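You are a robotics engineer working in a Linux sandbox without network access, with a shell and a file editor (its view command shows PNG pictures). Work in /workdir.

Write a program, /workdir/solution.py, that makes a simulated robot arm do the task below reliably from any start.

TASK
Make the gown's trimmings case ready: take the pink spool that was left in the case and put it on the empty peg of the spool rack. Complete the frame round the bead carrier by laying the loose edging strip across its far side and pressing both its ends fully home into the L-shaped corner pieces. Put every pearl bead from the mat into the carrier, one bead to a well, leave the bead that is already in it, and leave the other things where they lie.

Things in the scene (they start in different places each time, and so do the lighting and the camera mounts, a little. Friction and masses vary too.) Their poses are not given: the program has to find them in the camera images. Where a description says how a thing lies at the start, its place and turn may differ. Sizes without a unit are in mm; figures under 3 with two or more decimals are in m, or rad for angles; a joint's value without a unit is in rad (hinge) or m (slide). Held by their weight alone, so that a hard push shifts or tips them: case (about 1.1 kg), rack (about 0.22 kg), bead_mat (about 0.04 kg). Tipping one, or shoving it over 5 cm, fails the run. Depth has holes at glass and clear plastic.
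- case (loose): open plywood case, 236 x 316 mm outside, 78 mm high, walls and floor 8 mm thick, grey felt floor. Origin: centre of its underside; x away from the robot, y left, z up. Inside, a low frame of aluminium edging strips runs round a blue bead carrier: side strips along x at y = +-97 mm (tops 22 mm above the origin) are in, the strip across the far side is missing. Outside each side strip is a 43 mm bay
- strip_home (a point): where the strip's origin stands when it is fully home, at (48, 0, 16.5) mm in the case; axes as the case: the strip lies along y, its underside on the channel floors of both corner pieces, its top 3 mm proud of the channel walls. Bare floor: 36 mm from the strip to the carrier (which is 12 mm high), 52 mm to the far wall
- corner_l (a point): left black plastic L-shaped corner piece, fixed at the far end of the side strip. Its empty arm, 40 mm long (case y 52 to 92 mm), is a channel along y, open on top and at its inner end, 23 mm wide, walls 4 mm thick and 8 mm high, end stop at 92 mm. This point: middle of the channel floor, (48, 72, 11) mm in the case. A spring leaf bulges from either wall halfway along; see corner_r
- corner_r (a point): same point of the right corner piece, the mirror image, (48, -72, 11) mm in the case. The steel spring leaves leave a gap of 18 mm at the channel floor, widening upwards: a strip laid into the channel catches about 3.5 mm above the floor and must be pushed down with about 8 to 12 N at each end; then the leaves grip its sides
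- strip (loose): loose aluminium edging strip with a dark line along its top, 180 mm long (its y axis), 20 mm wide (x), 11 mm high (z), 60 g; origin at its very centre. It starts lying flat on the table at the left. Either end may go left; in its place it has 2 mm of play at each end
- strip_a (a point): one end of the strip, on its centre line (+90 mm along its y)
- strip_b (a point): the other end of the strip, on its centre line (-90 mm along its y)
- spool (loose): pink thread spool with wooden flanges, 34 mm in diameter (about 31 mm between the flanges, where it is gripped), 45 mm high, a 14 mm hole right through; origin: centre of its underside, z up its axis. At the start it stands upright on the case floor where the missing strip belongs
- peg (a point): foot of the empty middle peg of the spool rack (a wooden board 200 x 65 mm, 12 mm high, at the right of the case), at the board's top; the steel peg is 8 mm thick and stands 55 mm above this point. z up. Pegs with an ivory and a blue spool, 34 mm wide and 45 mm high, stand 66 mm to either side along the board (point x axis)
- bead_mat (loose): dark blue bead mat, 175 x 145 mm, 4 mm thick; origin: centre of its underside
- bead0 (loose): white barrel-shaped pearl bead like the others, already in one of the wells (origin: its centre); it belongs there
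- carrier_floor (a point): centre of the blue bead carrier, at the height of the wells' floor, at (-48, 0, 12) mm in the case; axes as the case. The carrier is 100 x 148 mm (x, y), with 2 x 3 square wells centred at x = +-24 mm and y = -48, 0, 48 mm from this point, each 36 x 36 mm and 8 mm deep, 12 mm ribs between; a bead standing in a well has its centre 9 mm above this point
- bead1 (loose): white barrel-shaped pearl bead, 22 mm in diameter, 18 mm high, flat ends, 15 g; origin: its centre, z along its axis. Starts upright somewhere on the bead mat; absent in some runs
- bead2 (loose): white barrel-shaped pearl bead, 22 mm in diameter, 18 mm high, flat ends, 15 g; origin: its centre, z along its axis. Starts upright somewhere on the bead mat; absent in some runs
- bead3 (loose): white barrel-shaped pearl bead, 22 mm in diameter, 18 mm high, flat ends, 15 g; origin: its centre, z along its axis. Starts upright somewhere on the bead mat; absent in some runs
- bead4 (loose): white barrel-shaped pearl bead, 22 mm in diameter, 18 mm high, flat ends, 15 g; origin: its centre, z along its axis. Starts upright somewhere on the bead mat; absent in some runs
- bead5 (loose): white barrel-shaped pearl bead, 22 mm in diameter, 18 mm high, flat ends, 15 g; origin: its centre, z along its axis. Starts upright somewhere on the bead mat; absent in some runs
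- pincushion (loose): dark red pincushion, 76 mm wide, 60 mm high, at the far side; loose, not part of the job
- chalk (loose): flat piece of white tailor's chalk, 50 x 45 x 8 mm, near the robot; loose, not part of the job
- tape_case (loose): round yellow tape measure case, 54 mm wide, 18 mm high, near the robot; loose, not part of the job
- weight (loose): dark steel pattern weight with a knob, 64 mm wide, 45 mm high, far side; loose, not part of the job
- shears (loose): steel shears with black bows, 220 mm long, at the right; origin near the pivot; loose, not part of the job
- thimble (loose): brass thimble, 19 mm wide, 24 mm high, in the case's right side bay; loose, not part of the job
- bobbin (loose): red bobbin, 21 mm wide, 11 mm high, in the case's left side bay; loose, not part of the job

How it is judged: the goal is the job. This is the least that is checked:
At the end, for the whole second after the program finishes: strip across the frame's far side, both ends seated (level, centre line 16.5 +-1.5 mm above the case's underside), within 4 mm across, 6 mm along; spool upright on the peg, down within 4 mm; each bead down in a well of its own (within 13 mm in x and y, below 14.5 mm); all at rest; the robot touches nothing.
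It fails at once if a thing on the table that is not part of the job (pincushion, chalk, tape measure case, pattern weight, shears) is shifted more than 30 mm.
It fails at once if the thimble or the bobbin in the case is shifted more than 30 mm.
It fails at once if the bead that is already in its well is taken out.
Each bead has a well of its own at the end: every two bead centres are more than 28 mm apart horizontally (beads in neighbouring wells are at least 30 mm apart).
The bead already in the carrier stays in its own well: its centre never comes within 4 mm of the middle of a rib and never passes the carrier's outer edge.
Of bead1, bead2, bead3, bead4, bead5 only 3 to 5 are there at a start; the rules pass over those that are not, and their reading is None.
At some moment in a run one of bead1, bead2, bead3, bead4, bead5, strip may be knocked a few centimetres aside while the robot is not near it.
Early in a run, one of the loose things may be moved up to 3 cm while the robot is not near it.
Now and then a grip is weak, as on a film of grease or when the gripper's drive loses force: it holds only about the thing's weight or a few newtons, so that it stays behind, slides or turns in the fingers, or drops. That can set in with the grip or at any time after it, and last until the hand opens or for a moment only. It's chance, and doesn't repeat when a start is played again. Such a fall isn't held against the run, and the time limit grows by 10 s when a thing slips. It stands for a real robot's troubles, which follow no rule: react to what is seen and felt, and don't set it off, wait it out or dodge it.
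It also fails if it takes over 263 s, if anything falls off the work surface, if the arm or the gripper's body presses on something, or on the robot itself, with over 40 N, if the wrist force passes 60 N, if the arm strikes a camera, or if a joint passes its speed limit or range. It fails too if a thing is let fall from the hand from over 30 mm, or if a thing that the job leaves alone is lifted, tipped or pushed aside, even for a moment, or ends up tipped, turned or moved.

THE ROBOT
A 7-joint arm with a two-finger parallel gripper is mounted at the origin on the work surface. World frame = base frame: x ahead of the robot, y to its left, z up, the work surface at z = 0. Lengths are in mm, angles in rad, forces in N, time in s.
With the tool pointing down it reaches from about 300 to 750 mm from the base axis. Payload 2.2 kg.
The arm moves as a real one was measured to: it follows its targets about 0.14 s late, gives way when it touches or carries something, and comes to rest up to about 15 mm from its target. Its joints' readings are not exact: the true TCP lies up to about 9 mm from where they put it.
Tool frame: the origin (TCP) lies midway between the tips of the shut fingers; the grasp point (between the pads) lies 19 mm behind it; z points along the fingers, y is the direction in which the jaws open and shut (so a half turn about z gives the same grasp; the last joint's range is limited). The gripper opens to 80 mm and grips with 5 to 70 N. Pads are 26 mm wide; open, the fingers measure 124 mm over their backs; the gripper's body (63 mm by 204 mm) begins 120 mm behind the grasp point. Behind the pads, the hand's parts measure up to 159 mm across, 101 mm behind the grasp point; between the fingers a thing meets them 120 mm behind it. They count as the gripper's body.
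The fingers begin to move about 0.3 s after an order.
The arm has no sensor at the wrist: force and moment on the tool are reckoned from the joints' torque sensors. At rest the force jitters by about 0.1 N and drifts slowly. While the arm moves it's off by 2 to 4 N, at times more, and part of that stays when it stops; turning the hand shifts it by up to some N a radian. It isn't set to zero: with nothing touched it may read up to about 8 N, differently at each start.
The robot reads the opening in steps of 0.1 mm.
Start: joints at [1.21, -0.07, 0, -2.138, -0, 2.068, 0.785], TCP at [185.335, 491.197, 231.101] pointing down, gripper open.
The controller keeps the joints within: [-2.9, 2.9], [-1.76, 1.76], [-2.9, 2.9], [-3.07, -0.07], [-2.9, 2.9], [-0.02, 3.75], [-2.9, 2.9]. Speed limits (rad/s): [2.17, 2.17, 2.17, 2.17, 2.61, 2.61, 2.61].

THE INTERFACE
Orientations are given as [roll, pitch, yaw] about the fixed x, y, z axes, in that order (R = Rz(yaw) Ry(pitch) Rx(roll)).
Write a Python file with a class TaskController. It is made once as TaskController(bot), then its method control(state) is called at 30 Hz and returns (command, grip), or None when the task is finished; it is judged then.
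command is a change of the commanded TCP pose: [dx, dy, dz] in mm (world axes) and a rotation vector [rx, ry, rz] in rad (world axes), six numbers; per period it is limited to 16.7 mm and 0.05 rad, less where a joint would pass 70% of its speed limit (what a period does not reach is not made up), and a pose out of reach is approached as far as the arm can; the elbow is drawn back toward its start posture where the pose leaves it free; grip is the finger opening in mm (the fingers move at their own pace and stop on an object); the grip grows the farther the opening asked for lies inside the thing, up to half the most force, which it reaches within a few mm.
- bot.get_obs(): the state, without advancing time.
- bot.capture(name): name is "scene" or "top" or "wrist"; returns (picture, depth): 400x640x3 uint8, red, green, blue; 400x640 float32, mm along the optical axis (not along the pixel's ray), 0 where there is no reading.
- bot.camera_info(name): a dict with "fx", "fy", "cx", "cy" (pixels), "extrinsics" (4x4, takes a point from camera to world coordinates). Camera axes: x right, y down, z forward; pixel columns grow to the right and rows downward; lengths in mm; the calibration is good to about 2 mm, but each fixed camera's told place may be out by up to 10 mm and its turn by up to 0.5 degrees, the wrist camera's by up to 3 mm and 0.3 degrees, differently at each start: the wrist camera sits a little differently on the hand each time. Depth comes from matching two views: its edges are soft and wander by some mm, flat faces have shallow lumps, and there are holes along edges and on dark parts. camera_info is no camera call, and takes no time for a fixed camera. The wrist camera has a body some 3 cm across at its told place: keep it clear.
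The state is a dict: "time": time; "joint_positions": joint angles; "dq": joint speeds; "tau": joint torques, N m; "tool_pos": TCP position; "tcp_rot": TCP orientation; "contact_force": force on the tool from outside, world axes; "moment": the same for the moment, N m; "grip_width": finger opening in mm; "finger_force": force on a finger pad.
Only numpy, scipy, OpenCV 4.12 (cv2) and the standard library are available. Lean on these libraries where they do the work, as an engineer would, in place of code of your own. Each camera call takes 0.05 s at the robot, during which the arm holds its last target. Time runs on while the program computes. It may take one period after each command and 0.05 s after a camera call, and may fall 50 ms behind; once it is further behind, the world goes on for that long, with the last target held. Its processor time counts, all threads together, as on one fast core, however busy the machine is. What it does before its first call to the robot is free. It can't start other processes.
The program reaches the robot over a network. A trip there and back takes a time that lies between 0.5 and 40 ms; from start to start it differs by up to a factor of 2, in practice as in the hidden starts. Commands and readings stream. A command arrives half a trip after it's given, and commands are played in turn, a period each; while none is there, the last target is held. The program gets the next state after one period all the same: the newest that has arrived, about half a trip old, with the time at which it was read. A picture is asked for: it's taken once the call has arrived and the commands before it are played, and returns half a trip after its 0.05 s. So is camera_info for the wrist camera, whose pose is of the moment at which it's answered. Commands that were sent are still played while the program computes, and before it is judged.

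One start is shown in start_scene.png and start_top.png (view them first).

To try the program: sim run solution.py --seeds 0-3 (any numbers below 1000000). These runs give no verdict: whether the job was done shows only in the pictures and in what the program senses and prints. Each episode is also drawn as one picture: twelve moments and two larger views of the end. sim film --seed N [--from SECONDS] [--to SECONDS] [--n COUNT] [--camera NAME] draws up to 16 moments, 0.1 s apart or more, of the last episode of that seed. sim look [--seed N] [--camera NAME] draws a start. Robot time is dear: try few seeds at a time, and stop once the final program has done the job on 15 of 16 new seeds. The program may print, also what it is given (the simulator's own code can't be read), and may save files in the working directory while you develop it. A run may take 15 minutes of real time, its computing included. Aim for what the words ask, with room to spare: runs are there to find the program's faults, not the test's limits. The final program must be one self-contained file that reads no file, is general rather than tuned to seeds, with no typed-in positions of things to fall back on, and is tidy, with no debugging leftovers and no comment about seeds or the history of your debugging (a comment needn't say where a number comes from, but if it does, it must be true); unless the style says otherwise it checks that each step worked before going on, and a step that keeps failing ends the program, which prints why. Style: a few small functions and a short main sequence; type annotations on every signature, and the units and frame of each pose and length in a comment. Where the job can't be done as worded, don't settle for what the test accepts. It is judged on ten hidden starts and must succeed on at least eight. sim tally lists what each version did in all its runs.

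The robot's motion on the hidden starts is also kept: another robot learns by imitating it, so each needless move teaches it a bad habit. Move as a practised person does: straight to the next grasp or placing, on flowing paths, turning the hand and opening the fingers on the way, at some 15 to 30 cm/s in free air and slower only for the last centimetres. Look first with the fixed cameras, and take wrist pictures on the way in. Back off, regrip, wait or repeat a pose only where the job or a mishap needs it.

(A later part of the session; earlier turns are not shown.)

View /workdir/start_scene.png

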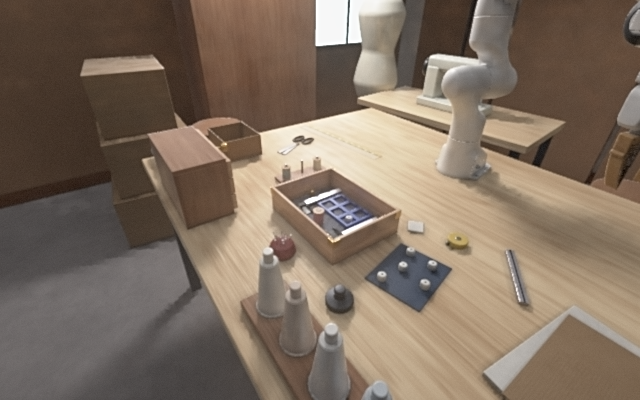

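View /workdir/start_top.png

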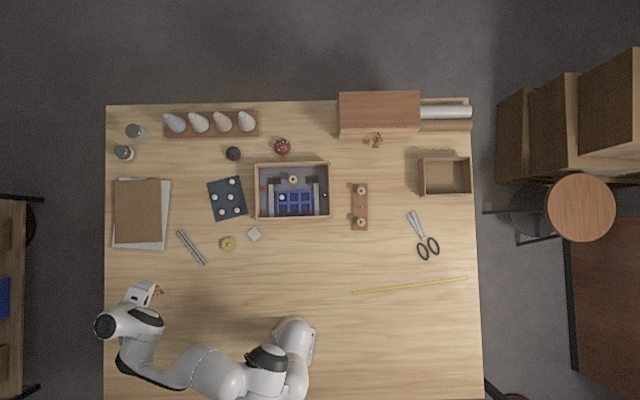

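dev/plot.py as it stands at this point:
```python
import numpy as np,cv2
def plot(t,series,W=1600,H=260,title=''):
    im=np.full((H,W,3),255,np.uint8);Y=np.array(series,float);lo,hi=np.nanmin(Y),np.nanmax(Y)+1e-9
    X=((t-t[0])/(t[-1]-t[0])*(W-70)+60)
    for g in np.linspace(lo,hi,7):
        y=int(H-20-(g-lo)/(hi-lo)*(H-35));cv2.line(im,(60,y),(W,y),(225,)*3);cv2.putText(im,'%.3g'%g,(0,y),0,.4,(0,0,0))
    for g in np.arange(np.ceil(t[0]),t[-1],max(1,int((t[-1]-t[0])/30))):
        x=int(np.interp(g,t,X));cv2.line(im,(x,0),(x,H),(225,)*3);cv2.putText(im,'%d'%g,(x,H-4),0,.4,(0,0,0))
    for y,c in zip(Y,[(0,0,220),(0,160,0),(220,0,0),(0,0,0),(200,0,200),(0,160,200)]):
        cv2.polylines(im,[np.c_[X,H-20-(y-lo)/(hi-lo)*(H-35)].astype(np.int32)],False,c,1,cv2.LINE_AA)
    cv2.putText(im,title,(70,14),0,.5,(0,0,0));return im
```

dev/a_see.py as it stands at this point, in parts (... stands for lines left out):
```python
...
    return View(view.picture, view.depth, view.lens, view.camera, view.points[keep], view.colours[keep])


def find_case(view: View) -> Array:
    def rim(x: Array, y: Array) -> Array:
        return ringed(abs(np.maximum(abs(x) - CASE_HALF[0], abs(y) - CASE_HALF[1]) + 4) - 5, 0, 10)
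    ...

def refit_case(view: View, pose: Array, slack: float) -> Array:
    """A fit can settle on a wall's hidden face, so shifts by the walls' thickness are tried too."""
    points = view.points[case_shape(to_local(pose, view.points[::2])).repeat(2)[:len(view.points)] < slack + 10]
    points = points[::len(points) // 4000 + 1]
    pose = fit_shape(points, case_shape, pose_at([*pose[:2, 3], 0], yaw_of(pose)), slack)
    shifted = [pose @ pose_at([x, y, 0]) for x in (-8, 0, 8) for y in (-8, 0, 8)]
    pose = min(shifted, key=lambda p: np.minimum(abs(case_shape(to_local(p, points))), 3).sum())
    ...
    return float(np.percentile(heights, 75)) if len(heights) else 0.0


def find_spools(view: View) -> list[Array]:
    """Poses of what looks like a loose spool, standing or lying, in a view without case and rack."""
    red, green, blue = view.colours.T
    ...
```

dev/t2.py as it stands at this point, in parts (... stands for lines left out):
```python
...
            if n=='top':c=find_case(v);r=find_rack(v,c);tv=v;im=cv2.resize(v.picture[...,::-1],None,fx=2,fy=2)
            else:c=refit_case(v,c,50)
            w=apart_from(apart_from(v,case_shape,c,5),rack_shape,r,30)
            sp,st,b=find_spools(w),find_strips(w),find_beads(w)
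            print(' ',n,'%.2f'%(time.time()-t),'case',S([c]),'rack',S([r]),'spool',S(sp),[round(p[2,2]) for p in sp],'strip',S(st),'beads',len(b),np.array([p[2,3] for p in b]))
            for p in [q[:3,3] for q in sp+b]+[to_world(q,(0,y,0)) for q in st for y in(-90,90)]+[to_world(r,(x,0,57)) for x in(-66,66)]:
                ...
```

```bash
cd /workdir; python3 - <<'E'
s=open('dev/a_see.py').read()
s=s[:s.index('def find_spools')]
s=s.replace('''    points = view.points[case_shape(to_local(pose, view.points[::2])).repeat(2)[:len(view.points)] < slack + 10]
    points = points[::len(points) // 4000 + 1]
''','''    points = view.points[(abs(to_local(pose, view.points))[:, :2] < np.add(CASE_HALF, slack + 5)).all(1)]
    points = points[::len(points) // 3000 + 1]
''')
s+='''def spool_points(view: View) -> Array:
    """The wood-coloured and pink points that are high enough to be on a spool."""
    red, green, blue = view.colours.T
    return view.points[(view.points[:, 2] > 22) & (red > 1.08 * green) & (red > 1.12 * blue)]


def spot_spools(view: View) -> list[Array]:
    """Rough poses of spool-sized things, in a view without case and rack."""
    points, others = spool_points(view), view.points[abs(view.points[:, 2] - 56) < 34]
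    points = points[points[:, 2] < 90]
    matches = best_matches(points, others, lambda x, y: ringed(np.hypot(x, y) - 17, 2, 12), [0], 3, 0.5)
    poses = [pose_at([*m[:2, 3], top_of(points, m[:3, 3], 14) - SPOOL_HALF]) for m in matches]
    return [pose for pose in poses if pose[2, 3] > 6]


def fit_spool(view: View, rough: Array) -> Array:
    """Exact pose of a spool that stands or lies, from a wrist picture."""
    points = spool_points(view)
    points = points[np.linalg.norm(points - rough[:3, 3], axis=1) < 48]
    lying = [pose_at(rough[:3, 3] + (0, 0, 7), yaw, np.pi / 2) for yaw in np.arange(0, np.pi, 0.3)]

    def misfit(pose: Array) -> float:
        return float(np.minimum(abs(spool_shape(to_local(pose, points))), 6).mean())

    pose = min((fit_shape(points, spool_shape, p, 10) for p in (rough, min(lying, key=misfit))), key=misfit)
    if misfit(pose) > 2.5:
        raise Mishap("what looked like the spool has another shape")
    return pose


def find_strips(view: View) -> list[Array]:
    """Pose of the loose strip, if it shows, in a view without case and rack."""
    points = view.points[(view.points[:, 2] > 7.5) & (view.points[:, 2] < 100)]
    for match in best_matches(points, points, lambda x, y: ringed(np.maximum(abs(x) - 10, abs(y) - 90), 3, 6),
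                              np.arange(0, np.pi, 0.1), 4, 0.42):
        x, y, z = to_local(match, points).T
        spine = (abs(x) < 6) & (abs(y) < 80)
        slope, top = np.polyfit(y[spine], z[spine], 1)
        if np.median(abs(z[spine] - slope * y[spine] - top)) < 3:
            pose = fit_shape(points, strip_shape, match @ pose_at([0, 0, top - 5.5], roll=np.arctan(slope)), 25)
            return [fit_shape(points, strip_shape, pose, 0, upright=False)]
    return []


def pale(colours: Array) -> Array:
    return (colours.min(-1) > 0.72 * colours.max(-1)) & (colours.min(-1) > 70)


def spot_beads(view: View) -> list[Array]:
    """Rough poses of beads, clearest first, in the top picture: pale spots, darker all round."""
    radius = round(20 * view.lens[0, 0] / view.camera[2, 3])  # pixels
    ring = cv2.circle(np.zeros((2 * radius + 1,) * 2, np.uint8), (radius, radius), radius, 1)
    colours = cv2.GaussianBlur(view.picture.astype(np.float32), (0, 0), 0.8)
    white = colours.min(2)
    contrast = cv2.erode(white, np.ones((3, 3))) / (cv2.dilate(white, ring) + 1) * pale(colours)
    v, u = np.nonzero((contrast > 1.15) & (contrast == cv2.dilate(contrast, np.ones((5, 5)))))
    order = np.argsort(-contrast[v, u])
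    rays = np.c_[u, v, np.ones(len(u))][order] @ np.linalg.inv(view.lens).T
    tops = to_world(view.camera, rays * view.depth[v, u][order, None])
    return [pose_at([x, y, z - 6]) for x, y, z in tops if 4 < z < 42]


def find_beads(view: View) -> list[Array]:
    """Exact poses of the beads in a wrist picture without case, rack and strip."""
    band = abs(view.points[:, 2] - 30) < 20
    points, poses = view.points[band & pale(view.colours)], []
    for match in best_matches(points, view.points[band], lambda x, y: ringed(np.hypot(x, y) - 11, 2, 4), [0], 2, 0.5):
        match[2, 3] = top_of(points, match[:3, 3], 8) - 9
        near = points[np.linalg.norm(points - match[:3, 3], axis=1) < 20]
        if 7.5 < match[2, 3] < 34 and (abs(bead_shape(to_local(match, near))) < 4).sum() > 25:
            pose = fit_shape(near, bead_shape, match, 0)
            if np.percentile(abs(bead_shape(to_local(pose, near))), 65) < 2:
                poses.append(pose)
    return poses


def well_of(bead: Array, case: Array) -> int | None:
    """Index of the well in which a bead is down, if any."""
    offsets = to_local(case, bead[:3, 3]) - WELLS
    inside = np.flatnonzero((abs(offsets[:, :2]) < 11).all(1) & (offsets[:, 2] < 6))
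    return int(inside[0]) if len(inside) else None
'''
open('dev/a_see.py','w').write(s)
t=open('dev/t2.py').read()
t=t.replace("sp,st,b=find_spools(w),find_strips(w),find_beads(w)","ok=lambda L:[p for p in L if p[0,3]>150 and 270<np.hypot(*p[:2,3])<800]\n            sp,st,b=(ok(spot_spools(w)),[],ok(spot_beads(w))) if n=='top' else ([],find_strips(w),[])")
open('dev/t2.py','w').write(t)
E
OMP_NUM_THREADS=1 python3 -m cProfile -s tottime dev/t2.py | grep -v ^data | head -66
cat > dev/b_arm.py <<'E'


# ---------------------------------------------------------------- the arm
# An aim is (x, y, z, pitch, yaw) of the TCP in the world frame; at pitch 0 the fingers point down.

PERIOD = 1 / 30
LAG = 0.17  # from a command to the reading that shows it
CARRY_Z = 112.0  # TCP height at which the fingers and their load clear the case
# Modified Denavit-Hartenberg rows (a in m, d in m, alpha), and the flange's distance behind the TCP.
LINKS = [(0, 0.333, 0), (0, 0, -np.pi / 2), (0, 0.316, np.pi / 2), (0.0825, 0, np.pi / 2),
         (-0.0825, 0.384, -np.pi / 2), (0, 0, np.pi / 2), (0.088, 0, np.pi / 2)]
FLANGE = 205.3
# The arm acts as springs (N m/rad in the joints; N/m and N m/rad at the flange) against dry friction.
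JOINT_SPRINGS = np.diag([40, 30, 50, 25, 35, 25, 10])
FLANGE_SPRINGS = np.diag([400, 400, 400, 15, 15, 15])
FRICTION = np.array([0.7, 1.4, 0.6, 0.93, 0.8, 0.3, 0.35])  # N m, to either side of the bias
FRICTION_BIAS = np.array([-0.35, -1.15, -0.55, 0.51, 0.14, 0.05, 0.03])  # N m
TO_SI = np.array([1e-3, 1e-3, 1e-3, 1, 1, 1])


def hand_pose(aim: Array) -> Array:
    return pose_at(aim[:3], aim[4], aim[3], np.pi)


def read_pose(state: dict[str, Any]) -> Array:
    """The TCP's pose as the joints' readings put it."""
    return pose_at(state["tool_pos"], *state["tcp_rot"][::-1])


def jacobians(state: dict[str, Any]) -> list[Array]:
    """Jacobians (SI units, world axes) of the TCP and of the flange."""
    frame, origins, axes = np.eye(4), [], []
    for (a, d, alpha), angle in zip(LINKS, state["joint_positions"]):
        frame = frame @ pose_at([a, 0, 0], roll=alpha) @ pose_at([0, 0, d], angle)
        origins.append(frame[:3, 3])
        axes.append(frame[:3, 2])
    points = to_world(read_pose(state), [(0, 0, 0), (0, 0, -FLANGE)]) / 1000
    return [np.hstack([np.cross(axes, point - origins), axes]).T for point in points]


class Arm:
    """Follows a sum of overlapping smooth strokes, making up for the joints' friction."""

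    def __init__(self, state: dict[str, Any]) -> None:
        self.state = state
        self.clock = 0.0  # the strokes' time; it stands still through long gaps between commands
        self.aim = np.r_[state["tool_pos"], 0.0, state["tcp_rot"][2]]  # where the strokes end
        self.strokes: list[tuple[float, float, Array]] = []  # start, duration, change of aim
        self.level = np.zeros(6)  # nudge from the TCP's read pose to its true one
        self.opening = 80.0
        self.held_width = 0.0  # opening at which the thing in the hand was gripped; 0 if empty
        self.push = 0.0  # downward force to add
        self.lead = 0.0  # how far ahead of the clock the next command is
        self.sent = read_pose(state)  # the commanded pose
        self.effort = np.zeros(7)  # N m against friction
        self.trim = np.zeros(6)  # integral of the pose error, as a nudge

    def update(self, state: dict[str, Any]) -> None:
        self.clock += min(state["time"] - self.state["time"], 0.11)
        self.strokes = [s for s in self.strokes if s[0] + s[1] > self.clock - 1]
        self.state = state

    def pose(self) -> Array:
        return nudged(read_pose(self.state), self.level)

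    def to_go(self, ahead: float = 0.0) -> Array:
        """The change of aim that is still to come, some time ahead of now."""
        left = np.zeros(5)
        for start, duration, change in self.strokes:
            left += change * (1 + np.cos(np.pi * np.clip((self.clock + ahead - start) / duration, 0, 1))) / 2
        return left

    def planned(self, ahead: float) -> Array:
        return hand_pose(self.aim - self.to_go(ahead))

    def move(self, aim: ArrayLike, delay: float = 0.0, least: float = 0.3) -> float:
        """Add a stroke to the aim, lasting at least so long; returns its duration."""
        change = aim - self.aim
        length, turn = np.linalg.norm(change[:3]), np.linalg.norm(change[3:])
        duration = max(least, length / 190, 0.075 * np.sqrt(length), turn / 0.75, np.sqrt(turn))
        self.strokes.append((self.clock + delay, duration, change))
        self.aim = self.aim + change
        return duration

    def move_level(self, aim: Array, delay: float = 0.0, least: float = 0.3) -> float:
        return self.move(np.r_[aim[:2], self.aim[2], aim[3:]], delay, least)

    def move_upright(self, z: float, delay: float = 0.0, least: float = 0.3) -> float:
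        return self.move(np.r_[self.aim[:2], z, self.aim[3:]], delay, least)

    def brake(self) -> None:
        """Drop the strokes and coast to a stop."""
        run_out = (self.to_go() - self.to_go(PERIOD)) / PERIOD * 0.5 / np.pi
        self.aim = self.aim - self.to_go() + run_out
        self.strokes = [(self.clock - 0.25, 0.5, 2 * run_out)]
        self.push = 0.0

    def command(self) -> Array:
        """This period's change of the commanded pose."""
        tcp, flange = jacobians(self.state)
        inverse = np.linalg.pinv(tcp)
        error = difference(self.planned(-LAG), self.pose())
        speed = difference(self.planned(-0.05), self.planned(-0.05 - PERIOD)) / PERIOD
        swivel = (np.eye(7) - inverse @ tcp)[2]  # the elbow's drift back to its start posture
        drift = -0.3 * self.state["joint_positions"][2] * swivel / swivel[2]
        wanted = inverse @ ((speed + 5 * error) * TO_SI) + drift
        self.effort += 0.5 * (FRICTION_BIAS + FRICTION * np.tanh(wanted / 0.012) - self.effort)
        if np.linalg.norm(speed[:3]) < 60 and np.linalg.norm(speed[3:]) < 0.1 and not self.push:
            limit = np.array([3, 3, 3, 0.008, 0.008, 0.008])
            self.trim = np.clip(self.trim + 1.5 * PERIOD * np.clip(error, -limit / 2, limit / 2), -limit, limit)
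        springs = JOINT_SPRINGS + flange.T @ FLANGE_SPRINGS @ flange
        offset = tcp @ np.linalg.solve(springs, self.effort - self.push * tcp[2]) / TO_SI
        step = difference(nudged(self.planned(self.lead), offset + self.trim - self.level), self.sent)
        step /= max(1, np.linalg.norm(step[:3]) / 16.5, np.linalg.norm(step[3:]) / 0.049,
                    abs(inverse @ (step * TO_SI)).max() / 0.043)
        self.sent, self.lead = nudged(self.sent, step), 0.0
        return step

    def until(self, condition: Callable[[], bool], patience: float = 10.0) -> Steps:
        end = self.clock + patience
        while not condition() and self.clock < end:
            yield

    def wait(self, seconds: float) -> Steps:
        yield from self.until(lambda: False, seconds)

    def aligned(self, tolerance: float) -> bool:
        """Whether the hand is over its aim; turns count as they do 90 mm from the TCP."""
        error = difference(hand_pose(self.aim), self.pose())
        return max(np.hypot(*error[:2]), 90 * abs(error[5])) < tolerance

    def lower(self, z: float) -> Steps:
        """Go down the last centimetres, giving up if something is in the way."""
        rest = self.state["contact_force"][2]
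        end = self.clock + self.move_upright(z, least=(self.aim[2] - z) / 70 + 0.2)
        while self.clock < end:
            if self.state["contact_force"][2] - rest > 7 and self.pose()[2, 3] > z + 8:
                raise Mishap("something was in the way down")
            yield

    def press(self, force: float) -> Steps:
        """Lean down with a force and ease off; returns the TCP height that was reached."""
        for self.push in np.r_[np.arange(1.0, force, 1.2), [force] * 9]:
            yield
        height = self.pose()[2, 3]
        for self.push in np.r_[np.arange(force, 0, -3.0), 0]:
            yield
        return height

    def grip(self, thinnest: float, thickest: float) -> Steps:
        """Shut the fingers on a thing whose width lies between the two."""
        self.opening = thinnest - 8
        yield from self.wait(0.4)
        yield from self.until(lambda: self.state["finger_force"] > 20, 0.5)
        yield from self.wait(0.06)
        if not thinnest < self.state["grip_width"] < thickest:
            raise Mishap(f"the fingers shut to {self.state['grip_width']:.1f} mm")
        self.held_width = self.state["grip_width"]

    def release(self, opening: float) -> Steps:
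        self.opening, self.held_width = opening, 0.0
        yield from self.until(lambda: self.state["grip_width"] > opening - 2, 0.8)

    def lost_load(self) -> bool:
        return bool(self.held_width) and self.state["grip_width"] < self.opening + 3


# ---------------------------------------------------------------- choosing grasps and placings

def turned_near(yaw: float, usual: float) -> float:
    """The yaw, give or take half turns, that is nearest to the usual one."""
    return usual + (yaw - usual + np.pi / 2) % np.pi - np.pi / 2


def rim_points(case: Array) -> Array:
    """World points along the inner and outer top edges of the case's walls."""
    along = np.linspace(-1, 1, 80)
    square = np.vstack([np.c_[along, along * 0 + side][:, ::order] for side in (-1, 1) for order in (-1, 1)])
    edges = np.vstack([square * np.subtract(CASE_HALF, inset) for inset in (0, 8)])
    return to_world(case, np.c_[edges, np.full(len(edges), CASE_HEIGHT)])


def roomiest(aims: list[Array], opening: float, obstacles: Array, usual_yaw: float) -> Array:
    """The aim that leaves the open fingers room among world points, with the least turning."""
    obstacles = obstacles[np.linalg.norm(obstacles - aims[0][:3], axis=1) < 130]

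    def merit(aim: Array) -> float:
        x, y, z = to_local(hand_pose(aim), obstacles).T
        beyond = abs(y) - opening / 2
        room = solid(abs(x) - 13, -beyond, 0.93 * (beyond - 3 + 0.4 * z), z)
        return np.sort(np.r_[room[room < 7], 7, 7, 7])[2] - 1.5 * abs(aim[4] - usual_yaw)

    return max(aims, key=merit)


def round_grasps(centre: Array, drop: float, yaw: float) -> list[Array]:
    """Aims all round an upright thing, the fingertips so far (mm) below its centre."""
    return [np.r_[centre - (0, 0, drop), 0, yaw + turn] for turn in np.radians(np.arange(-75, 91, 15))]


def spool_grasps(spool: Array, yaw: float) -> list[Array]:
    """A spool that lies is taken with the hand tilted, so that tilting back stands it up."""
    if abs(spool[2, 2]) > 0.7:
        return round_grasps(spool[:3, 3], 19, yaw)
    along = turned_near(np.arctan2(spool[1, 2], spool[0, 2]), yaw)
    return [np.r_[spool[:3, 3] - (0, 0, 4), pitch, along] for pitch in (-np.pi / 4, np.pi / 4)]


def placing(held: Array, centre: Array, pitch: float, yaw: float) -> Array:
    """The aim that brings a thing (its pose in the tool frame) to a world point."""
    return np.r_[centre - hand_pose(np.r_[0, 0, 0, pitch, yaw])[:3, :3] @ held[:3, 3], pitch, yaw]
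E
cat > dev/c_job.py <<'E'


# ---------------------------------------------------------------- the job

TRIES = 4


class Job:
    """The steps of the job, and the poses at which the things were last seen."""

    def __init__(self, bot: Any, arm: Arm) -> None:
        """Calibrate the wrist camera and find the things with the fixed cameras."""
        self.bot, self.arm = bot, arm
        info, hand = bot.camera_info("wrist"), read_pose(arm.state)
        self.lens = lens_of(info)
        self.mount = calibrated_mount(*bot.capture("wrist"), self.lens,  # the camera, in the tool frame
                                      np.linalg.inv(hand) @ info["extrinsics"], arm.state["grip_width"])
        top = fixed_view(bot, "top")
        self.case = find_case(top)
        self.rack = find_rack(top, self.case)
        self.strip_laid = False
        self.held = np.eye(4)  # the thing in the hand, in the tool frame
        self.filled: set[int] = set()  # indices of the wells that hold a bead
        self.spools = [p for p in spot_spools(self.loose(top))
                       if (abs(to_local(self.case, p[:3, 3])[:2]) < CASE_HALF).all()]
        self.beads = self.sort_out(spot_beads(top), self.case)
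        self.wells_to_fill = min(len(self.filled) + len(self.beads), len(WELLS))
        self.strips = self.seen_from("scene", find_strips)

    # -- looking

    def look(self) -> Steps:
        """A wrist picture, taken on the move; returns its view."""
        self.arm.lead = 0.04  # bridges the pause in the commands
        yield
        before = self.arm.state
        picture, depth = self.bot.capture("wrist")
        after = self.bot.get_obs()
        share = np.clip(0.05 / (after["time"] - before["time"]), 0, 1)  # the picture is 0.05 s old
        hand = nudged(read_pose(after), share * difference(read_pose(before), read_pose(after)))
        depth = without_fingers(depth, self.lens, self.mount, before["grip_width"])
        level = levelling(picture, depth, self.lens, hand @ self.mount, hand[:3, 3])
        if level is not None:
            self.arm.level = level
        return make_view(picture, depth, self.lens, nudged(hand, self.arm.level) @ self.mount, 2)

    def loose(self, view: View) -> View:
        """The view without the case, the rack and the strip once it is laid."""
        view = apart_from(apart_from(view, case_shape, self.case, 5), rack_shape, self.rack, 8)
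        return apart_from(view, strip_shape, self.case @ pose_at(STRIP_HOME), 5) if self.strip_laid else view

    def seen_from(self, camera: str, finder: Callable[[View], list[Array]]) -> list[Array]:
        """What a fixed camera finds, corrected by how far out it puts the case."""
        view = fixed_view(self.bot, camera)
        correction = self.case @ np.linalg.inv(refit_case(view, self.case, 50))
        view.points, view.camera = to_world(correction, view.points), correction @ view.camera
        return finder(self.loose(view))

    def sort_out(self, beads: list[Array], case: Array) -> list[Array]:
        """Note the beads that are down in wells; returns the others that are within reach."""
        wells = [well_of(bead, case) for bead in beads]
        self.filled.update(well for well in wells if well is not None)
        return [bead for bead, well in zip(beads, wells) if well is None and in_reach(bead)]

    def search(self, name: str, near: Callable[[View], list[Array]], far: Callable[[], list[Array]]) -> Steps:
        """Find a lost thing by the wrist or a fixed camera, drawing the hand back if it is hidden."""
        self.arm.opening = 80
        x, y, _, _, yaw = self.arm.aim
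        for aim in (np.r_[x, y, CARRY_Z + 30, 0, yaw], np.r_[max(x - 150, 320), y, 230, 0, 0]):
            yield from self.arm.wait(max(self.cross_to(aim, aim[2]), 0.8) + LAG)
            found = [p for p in near(self.loose((yield from self.look()))) if in_reach(p)]
            if found := found or [p for p in far() if in_reach(p)]:
                return found
        raise Mishap(f"the {name} is not in sight")

    def refit_held(self, view: View, shape: Shape) -> None:
        """Measure how the thing sits in the hand, which changes if the grip slips."""
        points = to_local(view.camera @ np.linalg.inv(self.mount), view.points)
        self.held = fit_shape(points, shape, self.held, 10, upright=False)

    # -- moving

    def cross_to(self, aim: Array, height: float = CARRY_Z) -> float:
        """Rise, and swing over the aim once clear; returns how long that will take."""
        low = self.arm.pose()[2, 3] < CARRY_Z - 20
        rise = self.arm.move_upright(height, least=0.3 if low else 1.5)
        delay = 0.55 * rise if low else 0.0
        return max(rise, delay + self.arm.move_level(aim, delay))

    def reach(self, aim: Array, sight: Callable[[View], Array], standoff: float, tolerance: float) -> Steps:
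        """Go over and down to an aim, which two wrist pictures on the way in correct.

        The hand lines up to within the tolerance while it is the standoff (mm) above the aim.
        """
        arm = self.arm
        arrival = arm.clock + self.cross_to(aim)
        yield from arm.until(lambda: arm.clock > arrival - 0.5 and arm.pose()[2, 3] > CARRY_Z - 15)
        aim = sight((yield from self.look()))
        arm.move_level(aim, least=0.4)
        yield from arm.until(lambda: np.linalg.norm(arm.to_go() * (1, 1, 0, 90, 90)) < 12)
        arm.move_upright(aim[2] + standoff)
        yield from arm.until(lambda: np.linalg.norm(arm.to_go()[:3]) < 2)
        aim = sight((yield from self.look()))
        arm.move_level(aim)
        yield from arm.until(lambda: arm.aligned(tolerance), 2.5)
        yield from arm.lower(aim[2])

    def pick(self, thing: Array, find: Callable[[View], list[Array]], grasps: Callable[[Array], list[Array]],
             widths: tuple[float, float], standoff: float) -> Steps:
        """Grip the thing, whose width lies between the two widths, from about where it was seen."""
        opening = widths[1] + 12

        def sight(view: View) -> Array:
            nonlocal thing
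            view = around(view, thing, 160)
            thing = nearest(find(self.loose(view)), thing)
            obstacles = np.vstack([view.points[::3], rim_points(self.case)])
            obstacles = obstacles[np.linalg.norm(obstacles[:, :2] - thing[:2, 3], axis=1) > opening / 2 - 2]
            return roomiest(grasps(thing), opening, obstacles, self.arm.aim[4])

        self.arm.next_opening = opening
        aim = roomiest(grasps(thing), opening, rim_points(self.case), yaw_of(self.case))
        yield from self.reach(aim, sight, standoff, 2.0)
        yield from self.arm.grip(*widths)
        self.held = np.linalg.inv(self.arm.pose()) @ thing
        self.held[1, 3] = 0  # the jaws centre it

    # -- the steps

    def rack_spool(self) -> Steps:
        def find(view: View) -> list[Array]:
            return [fit_spool(view, nearest(spot_spools(view), spool))]

        def on_peg() -> Array:
            pitch = np.arctan(self.held[0, 2] / self.held[2, 2])
            centre = to_world(self.rack, PEG_FOOT) + (0, 0, SPOOL_HALF + 0.5)
            return placing(self.held, centre, pitch, turned_near(yaw_of(self.rack), 0))

        def sight(view: View) -> Array:
            self.refit_held(view, spool_shape)
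            view = apart_from(around(view, self.rack, 170), case_shape, self.case, 15)
            self.rack = fit_shape(view.points[view.points[:, 2] < 70], rack_shape, self.rack, 50)
            return on_peg()

        if not self.arm.held_width:
            spool = (self.spools or (yield from self.search(
                "spool", spot_spools, lambda: self.seen_from("top", spot_spools))))[0]
            self.spools = []
            yield from self.pick(spool, find, lambda p: spool_grasps(p, yaw_of(self.case)), (27, 38), 55)
        yield from self.reach(on_peg(), sight, PEG_LENGTH + 12, 1.0)
        if (yield from self.arm.press(2)) > self.arm.aim[2] + 4:
            raise Mishap("the spool did not go down the peg")
        yield from self.arm.release(48)

    def lay_strip(self) -> Steps:
        def grasps(strip: Array) -> list[Array]:
            return [np.r_[strip[:3, 3] - (0, 0, 3), 0, turned_near(yaw_of(strip) + np.pi / 2, 0.9)]]

        def on_leaves() -> Array:
            pitch = -np.arctan(self.held[2, 1] / self.held[0, 1])
            centre = to_world(self.case, STRIP_HOME) + (0, 0, 3.5)
            return placing(self.held, centre, pitch, yaw_of(self.case) + np.pi / 2)

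        def sight(view: View) -> Array:
            self.case = refit_case(view, self.case, 50)
            self.refit_held(apart_from(view, case_shape, self.case, 5), strip_shape)
            return on_leaves()

        if not self.arm.held_width:
            strip = (self.strips or (yield from self.search(
                "strip", find_strips, lambda: self.seen_from("scene", find_strips))))[0]
            self.strips = []
            yield from self.pick(strip, find_strips, grasps, (17, 24), 35)
        yield from self.reach(on_leaves(), sight, 20, 0.5)
        if (yield from self.arm.press(6)) > self.arm.aim[2] + 2.5:
            raise Mishap("the strip caught on top of a corner piece")
        yield from self.arm.release(30)
        self.strip_laid = True

    def press_strip(self) -> Steps:
        arm = self.arm
        for side in (-1, 1):
            top = to_world(self.case, np.add(STRIP_HOME, (0, 68 * side, 5.5)))
            arm.move_upright(top[2] + 16)
            crossing = 0.15 + arm.move_level(np.r_[top, 0, yaw_of(self.case) + np.pi / 2], 0.15)
            yield from arm.wait(0.2)
            arm.opening = 0
            yield from arm.wait(crossing - 0.35)
            yield from arm.lower(top[2] + 1)
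            proud = (yield from arm.press(17)) - top[2]
            if proud > 2:
                raise Mishap(f"an end of the strip stands {proud:.1f} mm too high")

    def move_bead(self) -> Steps:
        def find(view: View) -> list[Array]:
            return self.sort_out(find_beads(view), self.case)

        def in_well() -> Array:
            return placing(self.held, to_world(self.case, WELLS[well]) + (0, 0, 1), 0, yaw_of(self.case))

        def sight(view: View) -> Array:
            self.case = refit_case(view, self.case, 50)
            return in_well()

        beads = self.beads or (yield from self.search(
            "next bead", find, lambda: self.sort_out(self.seen_from("top", spot_beads), self.case)))
        self.beads = []
        bead, *others = sorted(beads, key=lambda p: np.linalg.norm(p[:3, 3] - self.arm.aim[:3]))
        yield from self.pick(bead, find, lambda p: round_grasps(p[:3, 3], 4, yaw_of(self.case)), (16, 26), 35)
        well = min(set(range(len(WELLS))) - self.filled)
        yield from self.reach(in_well(), sight, 28, 1.5)
        yield from self.arm.release(28)
        self.filled.add(well)
        self.beads = others


def attempt(arm: Arm, step: Callable[[], Steps]) -> Steps:
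    """Run a step, trying again after a mishap; the last mishap is passed on."""
    for tries_left in reversed(range(TRIES)):
        try:
            return (yield from step())
        except Mishap as mishap:
            if not tries_left:
                raise Mishap(f"{step.__name__} failed {TRIES} times, last because {mishap}") from mishap
            print(f"{arm.state['time']:.1f} s, {step.__name__}: {mishap}; trying again")
            arm.brake()


def main(bot: Any, arm: Arm) -> Steps:
    job = Job(bot, arm)
    yield from attempt(arm, job.rack_spool)
    yield from attempt(arm, job.lay_strip)
    yield from attempt(arm, job.press_strip)
    while len(job.filled) < job.wells_to_fill:
        yield from attempt(arm, job.move_bead)
    yield from arm.wait(arm.move_upright(CARRY_Z))
    print(f"Done: spool on its peg, strip home, {len(job.filled)} beads in the carrier.")


class TaskController:
    def __init__(self, bot: Any) -> None:
        self.arm = Arm(bot.get_obs())
        self.steps = main(bot, self.arm)

    def control(self, state: dict[str, Any]) -> tuple[Array, float] | None:
        self.arm.update(state)
        try:
            if self.arm.lost_load():
                self.arm.held_width = 0.0
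                self.steps.throw(Mishap("it slipped out of the fingers"))
            else:
                next(self.steps)
        except StopIteration:
            return None
        except Mishap as mishap:
            print(f"Giving up: {mishap}.")
            return None
        return self.arm.command(), self.arm.opening
E
python3 - <<'E'
s=open('/workdir/dev/a_see.py').read()
s=s.replace('''def find_case(''','''def around(view: View, pose: Array, radius: float) -> View:
    """The view with only the points within a radius (mm) of the vertical through a pose."""
    keep = np.linalg.norm(view.points[:, :2] - pose[:2, 3], axis=1) < radius
    return View(view.picture, view.depth, view.lens, view.camera, view.points[keep], view.colours[keep])


def nearest(poses: list[Array], expected: Array) -> Array:
    """The pose nearest to the expected one, allowing for a knock."""
    distances = [np.linalg.norm(pose[:2, 3] - expected[:2, 3]) for pose in poses]
    if min(distances, default=np.inf) > 100:
        raise Mishap("it is no longer where it was seen")
    return poses[int(np.argmin(distances))]


def in_reach(pose: Array) -> bool:
    return pose[0, 3] > 150 and 280 < np.hypot(*pose[:2, 3]) < 800


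def find_case(''')
open('/workdir/dev/a_see.py','w').write(s)
s=open('/workdir/dev/b_arm.py').read()
s=s.replace('''        self.held_width = 0.0  # op''','''        self.next_opening: float | None = None  # taken on once the fingers are clear of things
        self.held_width = 0.0  # op''').replace('''- 1]
        self.state = state
''','''- 1]
        self.state = state
        if self.next_opening is not None and self.pose()[2, 3] > 60:
            self.opening, self.next_opening = self.next_opening, None
''')
open('/workdir/dev/b_arm.py','w').write(s)
E
cat > dev/d_log.py <<'E'

import pickle as _pk, time as _tm, traceback as _tb
np.set_printoptions(precision=1,suppress=True,linewidth=170)
_L={'log':[],'views':[]}
def _p(P):return '[%.1f %.1f %.1f | %.0f]'%(*P[:3,3],yaw_of(P)*1000)
_look=Job.look
def look(self):
    v=yield from _look(self);_L['job']=self
    _L['views'].append(dict(t=self.arm.state['time'],picture=v.picture,depth=v.depth,lens=v.lens,camera=v.camera,mount=self.mount,case=self.case,rack=self.rack,held=self.held,w=self.arm.state['grip_width'],aim=self.arm.aim));return v
Job.look=look
_reach=Job.reach
def reach(self,aim,sight,*a,**k):
    def s2(v):
        t=_tm.process_time();r=sight(v);_L['views'][-1].update(case2=self.case,rack2=self.rack,held2=self.held,aim2=r)
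        if _V:print('%.1f'%self.arm.state['time'],len(_L['views'])-1,sight.__qualname__.split('.')[1],r*[1,1,1,1e3,1e3],'held',self.held[:3,3],'lev',self.arm.level[2:5]*[1,1e3,1e3],'%.0fms'%((_tm.process_time()-t)*1e3))
        return r
    r=yield from _reach(self,aim,s2,*a,**k)
    if _V:print('   down %.1f'%self.arm.state['time'],difference(self.arm.pose(),hand_pose(self.arm.aim))*[1,1,1,1e3,1e3,1e3])
    return r
Job.reach=reach
_press=Arm.press
def press(self,f):
    h=yield from _press(self,f);print('   %.1f press %.0f: z %.1f over aim %.1f'%(self.state['time'],f,h,h-self.aim[2]),difference(self.pose(),hand_pose(self.aim))*[1,1,1,1e3,1e3,1e3]);return h
Arm.press=press
_ctl=TaskController.control;_ini=TaskController.__init__
def ini(self,bot):_ini(self,bot);self.tag='%d'%(abs(bot.camera_info('top')['extrinsics'][0,3])*1000)
def ctl(self,st):
    try:r=_ctl(self,st)
    except Exception:print(_tb.format_exc());r=None
    a=self.arm;_L['log'].append((st,a.planned(-LAG),a.pose(),a.sent,a.push,a.opening,a.trim,a.effort.copy()))
    if r is None:
        _L.pop('job',0);_pk.dump(_L,open('data/run_%s.pkl'%self.tag,'wb'));print('tag',self.tag)
    return r
TaskController.control=ctl;TaskController.__init__=ini
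E
cat > dev/build.sh <<'E'
cd /workdir; cat dev/a_see.py dev/b_arm.py dev/c_job.py > solution.py; (cat solution.py; echo "_V=${1:-1}"; cat dev/d_log.py) > dev/logged.py
E
cat > dev/show.py <<'E'
import sys;sys.path.insert(0,'/workdir')
from solution import *
from plot import plot
import pickle
L=pickle.load(open('data/run_%s.pkl'%sys.argv[1],'rb'));a,b=(float(x) for x in (sys.argv[2:4] or (0,999)))
log=[l for l in L['log'] if a<=l[0]['time']<=b];t=np.array([l[0]['time'] for l in log]);e=np.array([difference(l[2],l[1]) for l in log]);p=np.array([l[2][:3,3] for l in log])
g=lambda k:np.array([l[0][k] for l in log]);t=t+np.arange(len(t))*1e-6
cv2.imwrite('pics/p.png',np.vstack([plot(t,np.clip(e[:,:3],-6,6).T,title='err'),plot(t,np.clip(e[:,3:]*1e3,-24,24).T,title='rot',H=180),plot(t,[np.linalg.norm(np.gradient(p,t,axis=0),axis=1).clip(0,420),p[:,2]],title='speed,z'),plot(t,g('contact_force').T,title='F',H=200),plot(t,[g('grip_width').clip(0,50),g('finger_force')],H=180),plot(t,np.array([l[6][:3] for l in log]).T,H=120,title='trim')]))
V=[cv2.putText(v['picture'][...,::-1].copy(),'%d: %.1f'%(i,v['t']),(5,25),0,.8,(0,255,0),2) for i,v in enumerate(L['views']) if a<=v['t']<=b][:12]
if V:
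    V+=[V[0]*0]*(-len(V)%3);cv2.imwrite('pics/v.png',np.vstack([np.hstack(V[i:i+3]) for i in range(0,len(V),3)]))
E
sh dev/build.sh; sim run dev/logged.py --seeds 0
```

```text
  top 0.67 case [ 475. -119.    1.] rack [ 396. -422.    0.] spool [ 535. -129.   27.] [730. 105.  22.] [748. 123.  23.] [727.  90.  19.] [715. 102.  19.] [ 550. -126.   25.] [1, 1, 1, 1, 1, 1] strip  beads 4 [14.  7. 16. 16.]
  scene 0.31 case [ 464. -112.    0.] rack [ 396. -422.    0.] spool  [] strip [437. 381.   5.] beads 0 []
  top 0.53 case [455. -42.   1.] rack [ 384. -363.    0.] spool [524. -43.  29.] [749. 134.  21.] [746. 149.  22.] [ 563. -553.   38.] [746. 119.  17.] [1, 1, 1, 1, 1] strip  beads 5 [19. 13. 17.  9.  7.]
  scene 0.32 case [469. -58.  -1.] rack [ 384. -363.    0.] spool  [] strip [399. 277.   5.] beads 0 []
  top 0.49 case [608. -96.   0.] rack [ 531. -385.    0.] spool [656. -95.  24.] [776. 121.  28.] [758. 124.  20.] [791. 118.  24.] [779. 106.  25.] [1, 1, 1, 1, 1] strip  beads 4 [ 8. 15.  8. 18.]
  scene 0.31 case [613. -97.   2.] rack [ 531. -385.    0.] spool  [] strip [469. 386.   5.] beads 0 []
  top 0.50 case [ 576. -173.    0.] rack [ 520. -435.    0.] spool [ 627. -168.   30.] [ 642. -171.   31.] [783.   9.  21.] [780.  -6.  18.] [780.  24.  20.] [ 630. -183.   30.] [795.  21.  19.] [768.  12.  19.] [1, 1, 1, 1, 1, 1, 1, 1] strip  beads 6 [15.  8.  9. 11.  9.  8.]
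  scene 0.29 case [ 567. -168.    1.] rack [ 520. -435.    0.] spool  [] strip [472. 294.   5.] beads 0 []
  top 0.49 case [467. -32.   1.] rack [ 405. -312.    0.] spool [519. -35.  22.] [738. 100.  21.] [747. 139.  20.] [732. 136.  19.] [753. 103.  21.] [723. 112.  17.] [1, 1, 1, 1, 1, 1] strip  beads 4 [11.  7. 13. 15.]
  scene 0.35 case [480. -35.   0.] rack [ 405. -312.    0.] spool  [] strip [468. 332.   5.] beads 0 []
  top 0.60 case [ 544. -176.    1.] rack [ 487. -471.    0.] spool [ 602. -168.   27.] [1] strip  beads 5 [11. 14.  9. 18. 15.]
  scene 0.31 case [ 548. -159.    0.] rack [ 487. -471.    0.] spool  [] strip [583. 334.   5.] beads 0 []
  top 0.48 case [612. -26.   0.] rack [ 550. -343.    0.] spool [658. -46.  26.] [757. 185.  20.] [775. 176.  17.] [742. 188.  20.] [754. 200.  20.] [745. 173.  18.] [760. 170.  18.] [1, 1, 1, 1, 1, 1, 1] strip  beads 5 [12.  2.  8. 13. 14.]
  scene 0.30 case [607. -35.   0.] rack [ 550. -343.    0.] spool  [] strip [399. 333.   5.] beads 0 []
  top 0.45 case [ 582. -152.    1.] rack [ 480. -461.    0.] spool [721. 101.  20.] [ 649. -151.   35.] [715.  86.  11.] [736. 104.  20.] [709. 113.  16.] [724. 116.  16.] [1, 1, 1, 1, 1, 1] strip  beads 4 [ 8. 13. 13. 20.]
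  scene 0.30 case [ 588. -154.    0.] rack [ 480. -461.    0.] spool  [] strip [464. 395.   6.] beads 0 []
  top 0.46 case [ 468. -230.    0.] rack [ 423. -497.    0.] spool [ 517. -233.   29.] [ 532. -236.   28.] [1, 1] strip  beads 5 [11.  8. 14.  6. 18.]
  scene 0.35 case [ 451. -228.    0.] rack [ 423. -497.    0.] spool  [] strip [449. 271.   5.] beads 0 []
  top 0.55 case [ 629. -129.    1.] rack [ 563. -388.    0.] spool [ 704. -111.   25.] [782.  87.  19.] [785. 102.  21.] [1, 1, 1] strip  beads 6 [14.  8. 17. 12. 12. 20.]
  scene 0.30 case [ 611. -127.    0.] rack [ 563. -388.    0.] spool  [] strip [475. 420.   5.] beads 0 []
  top 0.48 case [ 531. -142.    0.] rack [ 471. -465.    0.] spool [ 596. -160.   27.] [ 599. -175.   25.] [ 611. -163.   25.] [767. 179.  24.] [1, 1, 1, 1] strip  beads 6 [ 8. 17. 17. 12. 13. 13.]
  scene 0.31 case [ 526. -152.    1.] rack [ 471. -465.    0.] spool  [] strip [412. 352.   5.] beads 0 []
  top 0.49 case [ 472. -131.    1.] rack [ 424. -392.    0.] spool [ 531. -139.   29.] [ 546. -136.   28.] [777. 134.  18.] [786. 119.  17.] [759. 134.  13.] [1, 1, 1, 1, 1] strip  beads 5 [24.  6.  6. 13. 12.]
  scene 0.31 case [ 460. -133.    1.] rack [ 424. -392.    0.] spool  [] strip [584. 339.   5.] beads 0 []
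  top 0.48 case [ 453. -202.    1.] rack [ 424. -501.    0.] spool [ 513. -215.   31.] [765. 169.  18.] [759. 139.  16.] [756. 154.  16.] [774. 133.  18.] [1, 1, 1, 1, 1] strip  beads 5 [12. 24. 12. 12.  9.]
  scene 0.31 case [ 447. -203.    1.] rack [ 424. -501.    0.] spool  [] strip [455. 267.   6.] beads 0 []
  top 0.49 case [ 565. -185.    1.] rack [ 504. -474.    0.] spool [ 618. -185.   30.] [1] strip  beads 4 [ 5. 13.  7. 19.]
  scene 0.39 case [ 559. -174.    0.] rack [ 504. -474.    0.] spool  [] strip [563. 265.   5.] beads 0 []
  top 0.54 case [ 513. -170.    1.] rack [ 452. -442.    0.] spool [ 584. -169.   24.] [758. 113.  21.] [740. 119.  18.] [773. 107.  19.] [755. 128.  20.] [1, 1, 1, 1, 1] strip  beads 5 [14. 15.  3.  9. 15.]
  scene 0.32 case [ 518. -156.    2.] rack [ 452. -442.    0.] spool  [] strip [517. 311.   5.] beads 0 []
  top 0.49 case [648. -51.   1.] rack [ 582. -326.    0.] spool [716. -44.  30.] [719. -29.  27.] [731. -41.  30.] [1, 1, 1] strip  beads 6 [12. 14.  9.  9. 16. 18.]
  scene 0.30 case [650. -52.  -1.] rack [ 582. -326.    0.] spool  [] strip [479. 371.   5.] beads 0 []
  top 0.49 case [ 571. -143.    1.] rack [ 503. -424.    0.] spool [ 631. -163.   28.] [760. 170.  19.] [736. 143.  16.] [727. 158.  18.] [751. 146.  19.] [1, 1, 1, 1, 1] strip  beads 6 [ 5. 11.  8. 11. 12. 20.]
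  scene 0.31 case [ 558. -157.    1.] rack [ 503. -424.    0.] spool  [] strip [554. 401.   5.] beads 0 []
  top 0.49 case [ 526. -163.    0.] rack [ 499. -482.    0.] spool [ 576. -173.   23.] [774.  55.  18.] [768.  91.  18.] [765.  76.  18.] [783.  88.  21.] [1, 1, 1, 1, 1] strip  beads 6 [ 5.  9. 22.  6.  8.  9.]
  scene 0.30 case [ 531. -159.   -0.] rack [ 499. -482.    0.] spool  [] strip [459. 325.   5.] beads 0 []
  top 0.47 case [ 513. -165.    1.] rack [ 459. -465.    0.] spool [ 571. -180.   28.] [ 568. -195.   28.] [1, 1] strip  beads 6 [ 7. 16. 12.  5. 10. 15.]
  scene 0.32 case [ 514. -159.    1.] rack [ 459. -465.    0.] spool  [] strip [442. 358.   5.] beads 0 []
  top 0.47 case [ 651. -111.    0.] rack [ 550. -410.    0.] spool [ 707. -140.   32.] [752. 136.  22.] [761. 121.  20.] [758. 154.  18.] [734. 136.  22.] [1, 1, 1, 1, 1] strip  beads 4 [ 7. 11.  8. 15.]
  scene 0.32 case [ 634. -114.    1.] rack [ 550. -410.    0.] spool  [] strip [457. 422.   5.] beads 0 []
  top 0.48 case [ 539. -207.    1.] rack [ 508. -480.    0.] spool [ 615. -211.   27.] [714. 161.  20.] [729. 170.  17.] [699. 164.  17.] [711. 146.  17.] [ 612. -226.   28.] [1, 1, 1, 1, 1, 1] strip  beads 5 [12. 23. 17. 11.  3.]
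  scene 0.28 case [ 548. -198.   -0.] rack [ 508. -480.    0.] spool  [] strip [489. 303.   5.] beads 0 []
  top 0.49 case [ 472. -142.    1.] rack [ 399. -454.    0.] spool [ 516. -146.   28.] [738. 157.  21.] [753. 166.  17.] [720. 157.  19.] [744. 142.  20.] [735. 172.  17.] [1, 1, 1, 1, 1, 1] strip  beads 4 [17. 21.  9.  8.]
  scene 0.31 case [ 461. -147.   -0.] rack [ 399. -454.    0.] spool  [] strip [485. 345.   5.] beads 0 []
  top 0.51 case [ 553. -179.    1.] rack [ 462. -447.    0.] spool [ 629. -202.   35.] [734.  98.  19.] [ 644. -199.   30.] [ 632. -187.   32.] [749. 101.  17.] [719. 101.  19.] [731. 113.  17.] [1, 1, 1, 1, 1, 1, 1] strip  beads 5 [14. 11. 15. 17. 12.]
  scene 0.30 case [ 575. -189.    1.] rack [ 462. -447.    0.] spool  [] strip [472. 248.   5.] beads 0 []
  top 0.48 case [ 531. -206.    1.] rack [ 445. -481.    0.] spool [ 578. -204.   23.] [ 593. -207.   20.] [1, 1] strip  beads 6 [12. 14. 25. 11. 13.  6.]
  scene 0.30 case [ 531. -200.    1.] rack [ 445. -481.    0.] spool  [] strip [526. 279.   5.] beads 0 []
         2046672 function calls (2027534 primitive calls) in 21.244 seconds

   Ordered by: internal time

   ncalls  tottime  percall  cumtime  percall filename:lineno(function)
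     4992   13.938    0.003   13.938    0.003 {filter2D}
   112216    1.463    0.000    1.463    0.000 {method 'reduce' of 'numpy.ufunc' objects}
    39818    0.468    0.000    0.771    0.000 a_see.py:74(solid)
      733    0.437    0.001    0.437    0.001 {method 'argmax' of 'numpy.ndarray' objects}
     4956    0.304    0.000    1.087    0.000 a_see.py:80(case_shape)
     1001    0.287    0.000    0.287    0.000 {method 'read' of '_io.BufferedReader' objects}
    91/88    0.274    0.003    0.280    0.003 {built-in method _imp.create_dynamic}
       96    0.193    0.002   15.045    0.157 a_see.py:214(best_matches)
      264    0.190    0.001    0.190    0.001 a_see.py:47(to_world)
        1    0.168    0.168    0.168    0.168 {imwrite}
       48    0.166    0.003    0.474    0.010 a_see.py:137(make_view)
     8497    0.110    0.000    0.111    0.000 a_see.py:51(to_local)
    83853    0.088    0.000    0.090    0.000 {built-in method numpy.array}
seed 0: ran (66.18 s, 0.76 s of it while the program computed)
  peaks (forces smoothed over 0.04 s; joint_speed as a share of its limit): {'wrist_N': 19.74, 'joint_speed': 0.49}
  printed:
    4.2 0 pick [ 531.7 -146.    11.6    0.    67.5] held [0. 0. 0.] lev [-1.2  2.   5.4] 16ms
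    5.0 1 pick [ 530.6 -145.    11.7    0.    67.5] held [0. 0. 0.] lev [-1.6  3.   4.2] 20ms
       down 6.1 [-0.6  0.1  4.8 -2.6  0.4  0.7]
    8.2 2 rack_spool [ 414.8 -398.3   15.7   -2.6   23. ] held [  0.2  -0.2 -19.3] lev [-1.6  4.8  2. ] 20ms
    8.9 3 rack_spool [ 414.2 -398.3   15.7   -3.    40. ] held [  0.2  -0.2 -19.3] lev [-1.5  5.3  0.3] 19ms
       down 11.1 [-0.8  0.5  4.1  0.3  2.1  2.6]
       11.5 press 2: z 15.4 over aim -0.3 [-0.9  0.4 -0.4  0.4  2.4  2.4]
    16.0 4 pick [ 593.4  334.8    2.7    0.  1629.9] held [  0.2  -0.2 -19.3] lev [-2.1  3.3  7.3] 60ms
    16.9 5 pick [ 594.2  335.6    2.6    0.  1622.9] held [  0.2  -0.2 -19.3] lev [-2.7  2.8  7.5] 59ms
       down 18.6 [ 0.2 -1.   6.2 -1.4 -1.2 -0.9]
    21.7 6 lay_strip [ 513.8 -147.6   17.3    1.1 1376.9] held [-0.1 -0.7 -3. ] lev [-1.5  7.   3.1] 51ms
    22.6 7 lay_strip [ 512.9 -148.9   17.3    0.7 1376.7] held [ 0.8 -0.4 -3.1] lev [-1.9  6.9  2.6] 39ms
       down 24.3 [-0.6  0.9  9.9  2.9 -0.9  1.9]
       24.9 press 6: z 15.4 over aim -1.8 [-0.  -0.1 -1.8 -0.2 -1.1  0.3]
       27.4 press 17: z 21.4 over aim -1.8 [-3.4 -0.8 -0.8  1.3  6.8  0.9]
       29.8 press 17: z 22.5 over aim -0.9 [-1.2  0.4 -0.4  1.   2.9 -3.6]
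    31.8 8 pick [ 603.3   73.     9.2    0.  -194.1] held [ 0.8 -0.4 -3.1] lev [-1.8  1.9  6.8] 12ms
    32.5 9 pick [ 604.2   73.4    9.2    0.  -194.1] held [ 0.8 -0.4 -3.1] lev [-2.2  0.6  8.5] 15ms
       down 33.2 [ 0.4 -1.7  8.4 -0.5 -2.4  0.9]
    35.6 10 move_bead [ 385.2 -172.7   17.7    0.  -193.4] held [-0.9  0.  -4.4] lev [-1.2  2.8  6.5] 24ms
    36.5 11 move_bead [ 386.5 -170.5   17.6    0.  -193.6] held [-0.9  0.  -4.4] lev [-1.3  2.9  6.2] 34ms
       down 37.5 [ 0.4  1.9 10.6  1.5 -5.3 -3.7]
    39.6 12 pick [ 523.8  106.7    9.1    0.  -193.6] held [-0.9  0.  -4.4] lev [-1.2  1.9  7.5] 16ms
    40.4 13 pick [ 524.7  107.3    9.2    0.  -193.6] held [-0.9  0.  -4.4] lev [-0.4 -0.6  8.2] 15ms
       down 42.0 [-0.4 -0.7  8.4 -1.6 -0.6 -1.1]
    44.0 14 move_bead [ 396.2 -123.5   17.8    0.  -193.7] held [-0.3  0.  -4.4] lev [-1.1  1.7  7.1] 28ms
    44.9 15 move_bead [ 395.7 -123.1   17.8    0.  -194.3] held [-0.3  0.  -4.4] lev [-1.1  1.7  7.1] 28ms
       down 45.9 [ 0.5  1.8 12.7  2.1 -6.2  0.1]
    48.1 16 pick [ 563.4  161.5    9.3    0.  -194.3] held [-0.3  0.  -4.4] lev [-1.3  0.5  8.3] 10ms
    49.0 17 pick [ 564.2  161.1    9.3    0.  -194.3] held [-0.3  0.  -4.4] lev [-2.2 -0.9  9.2] 11ms
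       down 50.1 [ 0.7 -1.1  6.  -2.2 -2.1  1.9]
    50.8 s, move_bead: the fingers shut to 14.6 mm; trying again
    52.9 19 pick [ 561.2  160.6    9.3    0.  -194.3] held [-0.3  0.  -4.4] lev [-1.7 -0.4  9.3] 11ms
    53.5 20 pick [ 561.2  160.9    9.4    0.  -194.3] held [-0.3  0.  -4.4] lev [-2.3 -1.2  9.1] 13ms
       down 54.2 [ 0.4  0.2  7.8  1.1 -1.7 -0.4]
    54.9 s, move_bead: the fingers shut to 14.7 mm; trying again
    57.1 22 pick [ 555.9  164.2    9.2    0.  -194.3] held [-0.3  0.  -4.4] lev [-1.7 -0.5  9.2] 12ms
    57.7 23 pick [ 556.2  164.5    9.3    0.  -194.3] held [-0.3  0.  -4.4] lev [-0.9 -1.1  8.7] 12ms
       down 58.4 [ 0.2  0.2  7.4  1.8 -1.1  1.6]
    59.1 s, move_bead: the fingers shut to 15.3 mm; trying again
    61.2 25 pick [ 553.8  164.1    9.2    0.  -194.3] held [-0.3  0.  -4.4] lev [-1.7 -0.5  9.1] 12ms
    61.8 26 pick [553.8 164.7   9.3   0.   67.5] held [-0.3  0.  -4.4] lev [-2.1 -1.2  9.1] 11ms
       down 64.2 [-1.4  0.3  7.8  0.   2.3 -1.4]
    Giving up: move_bead failed 4 times, last because the fingers shut to 14.8 mm.
    tag 463249
seed 0 drawn, picture: /workdir/pics/film_28_0.png
1 run
```

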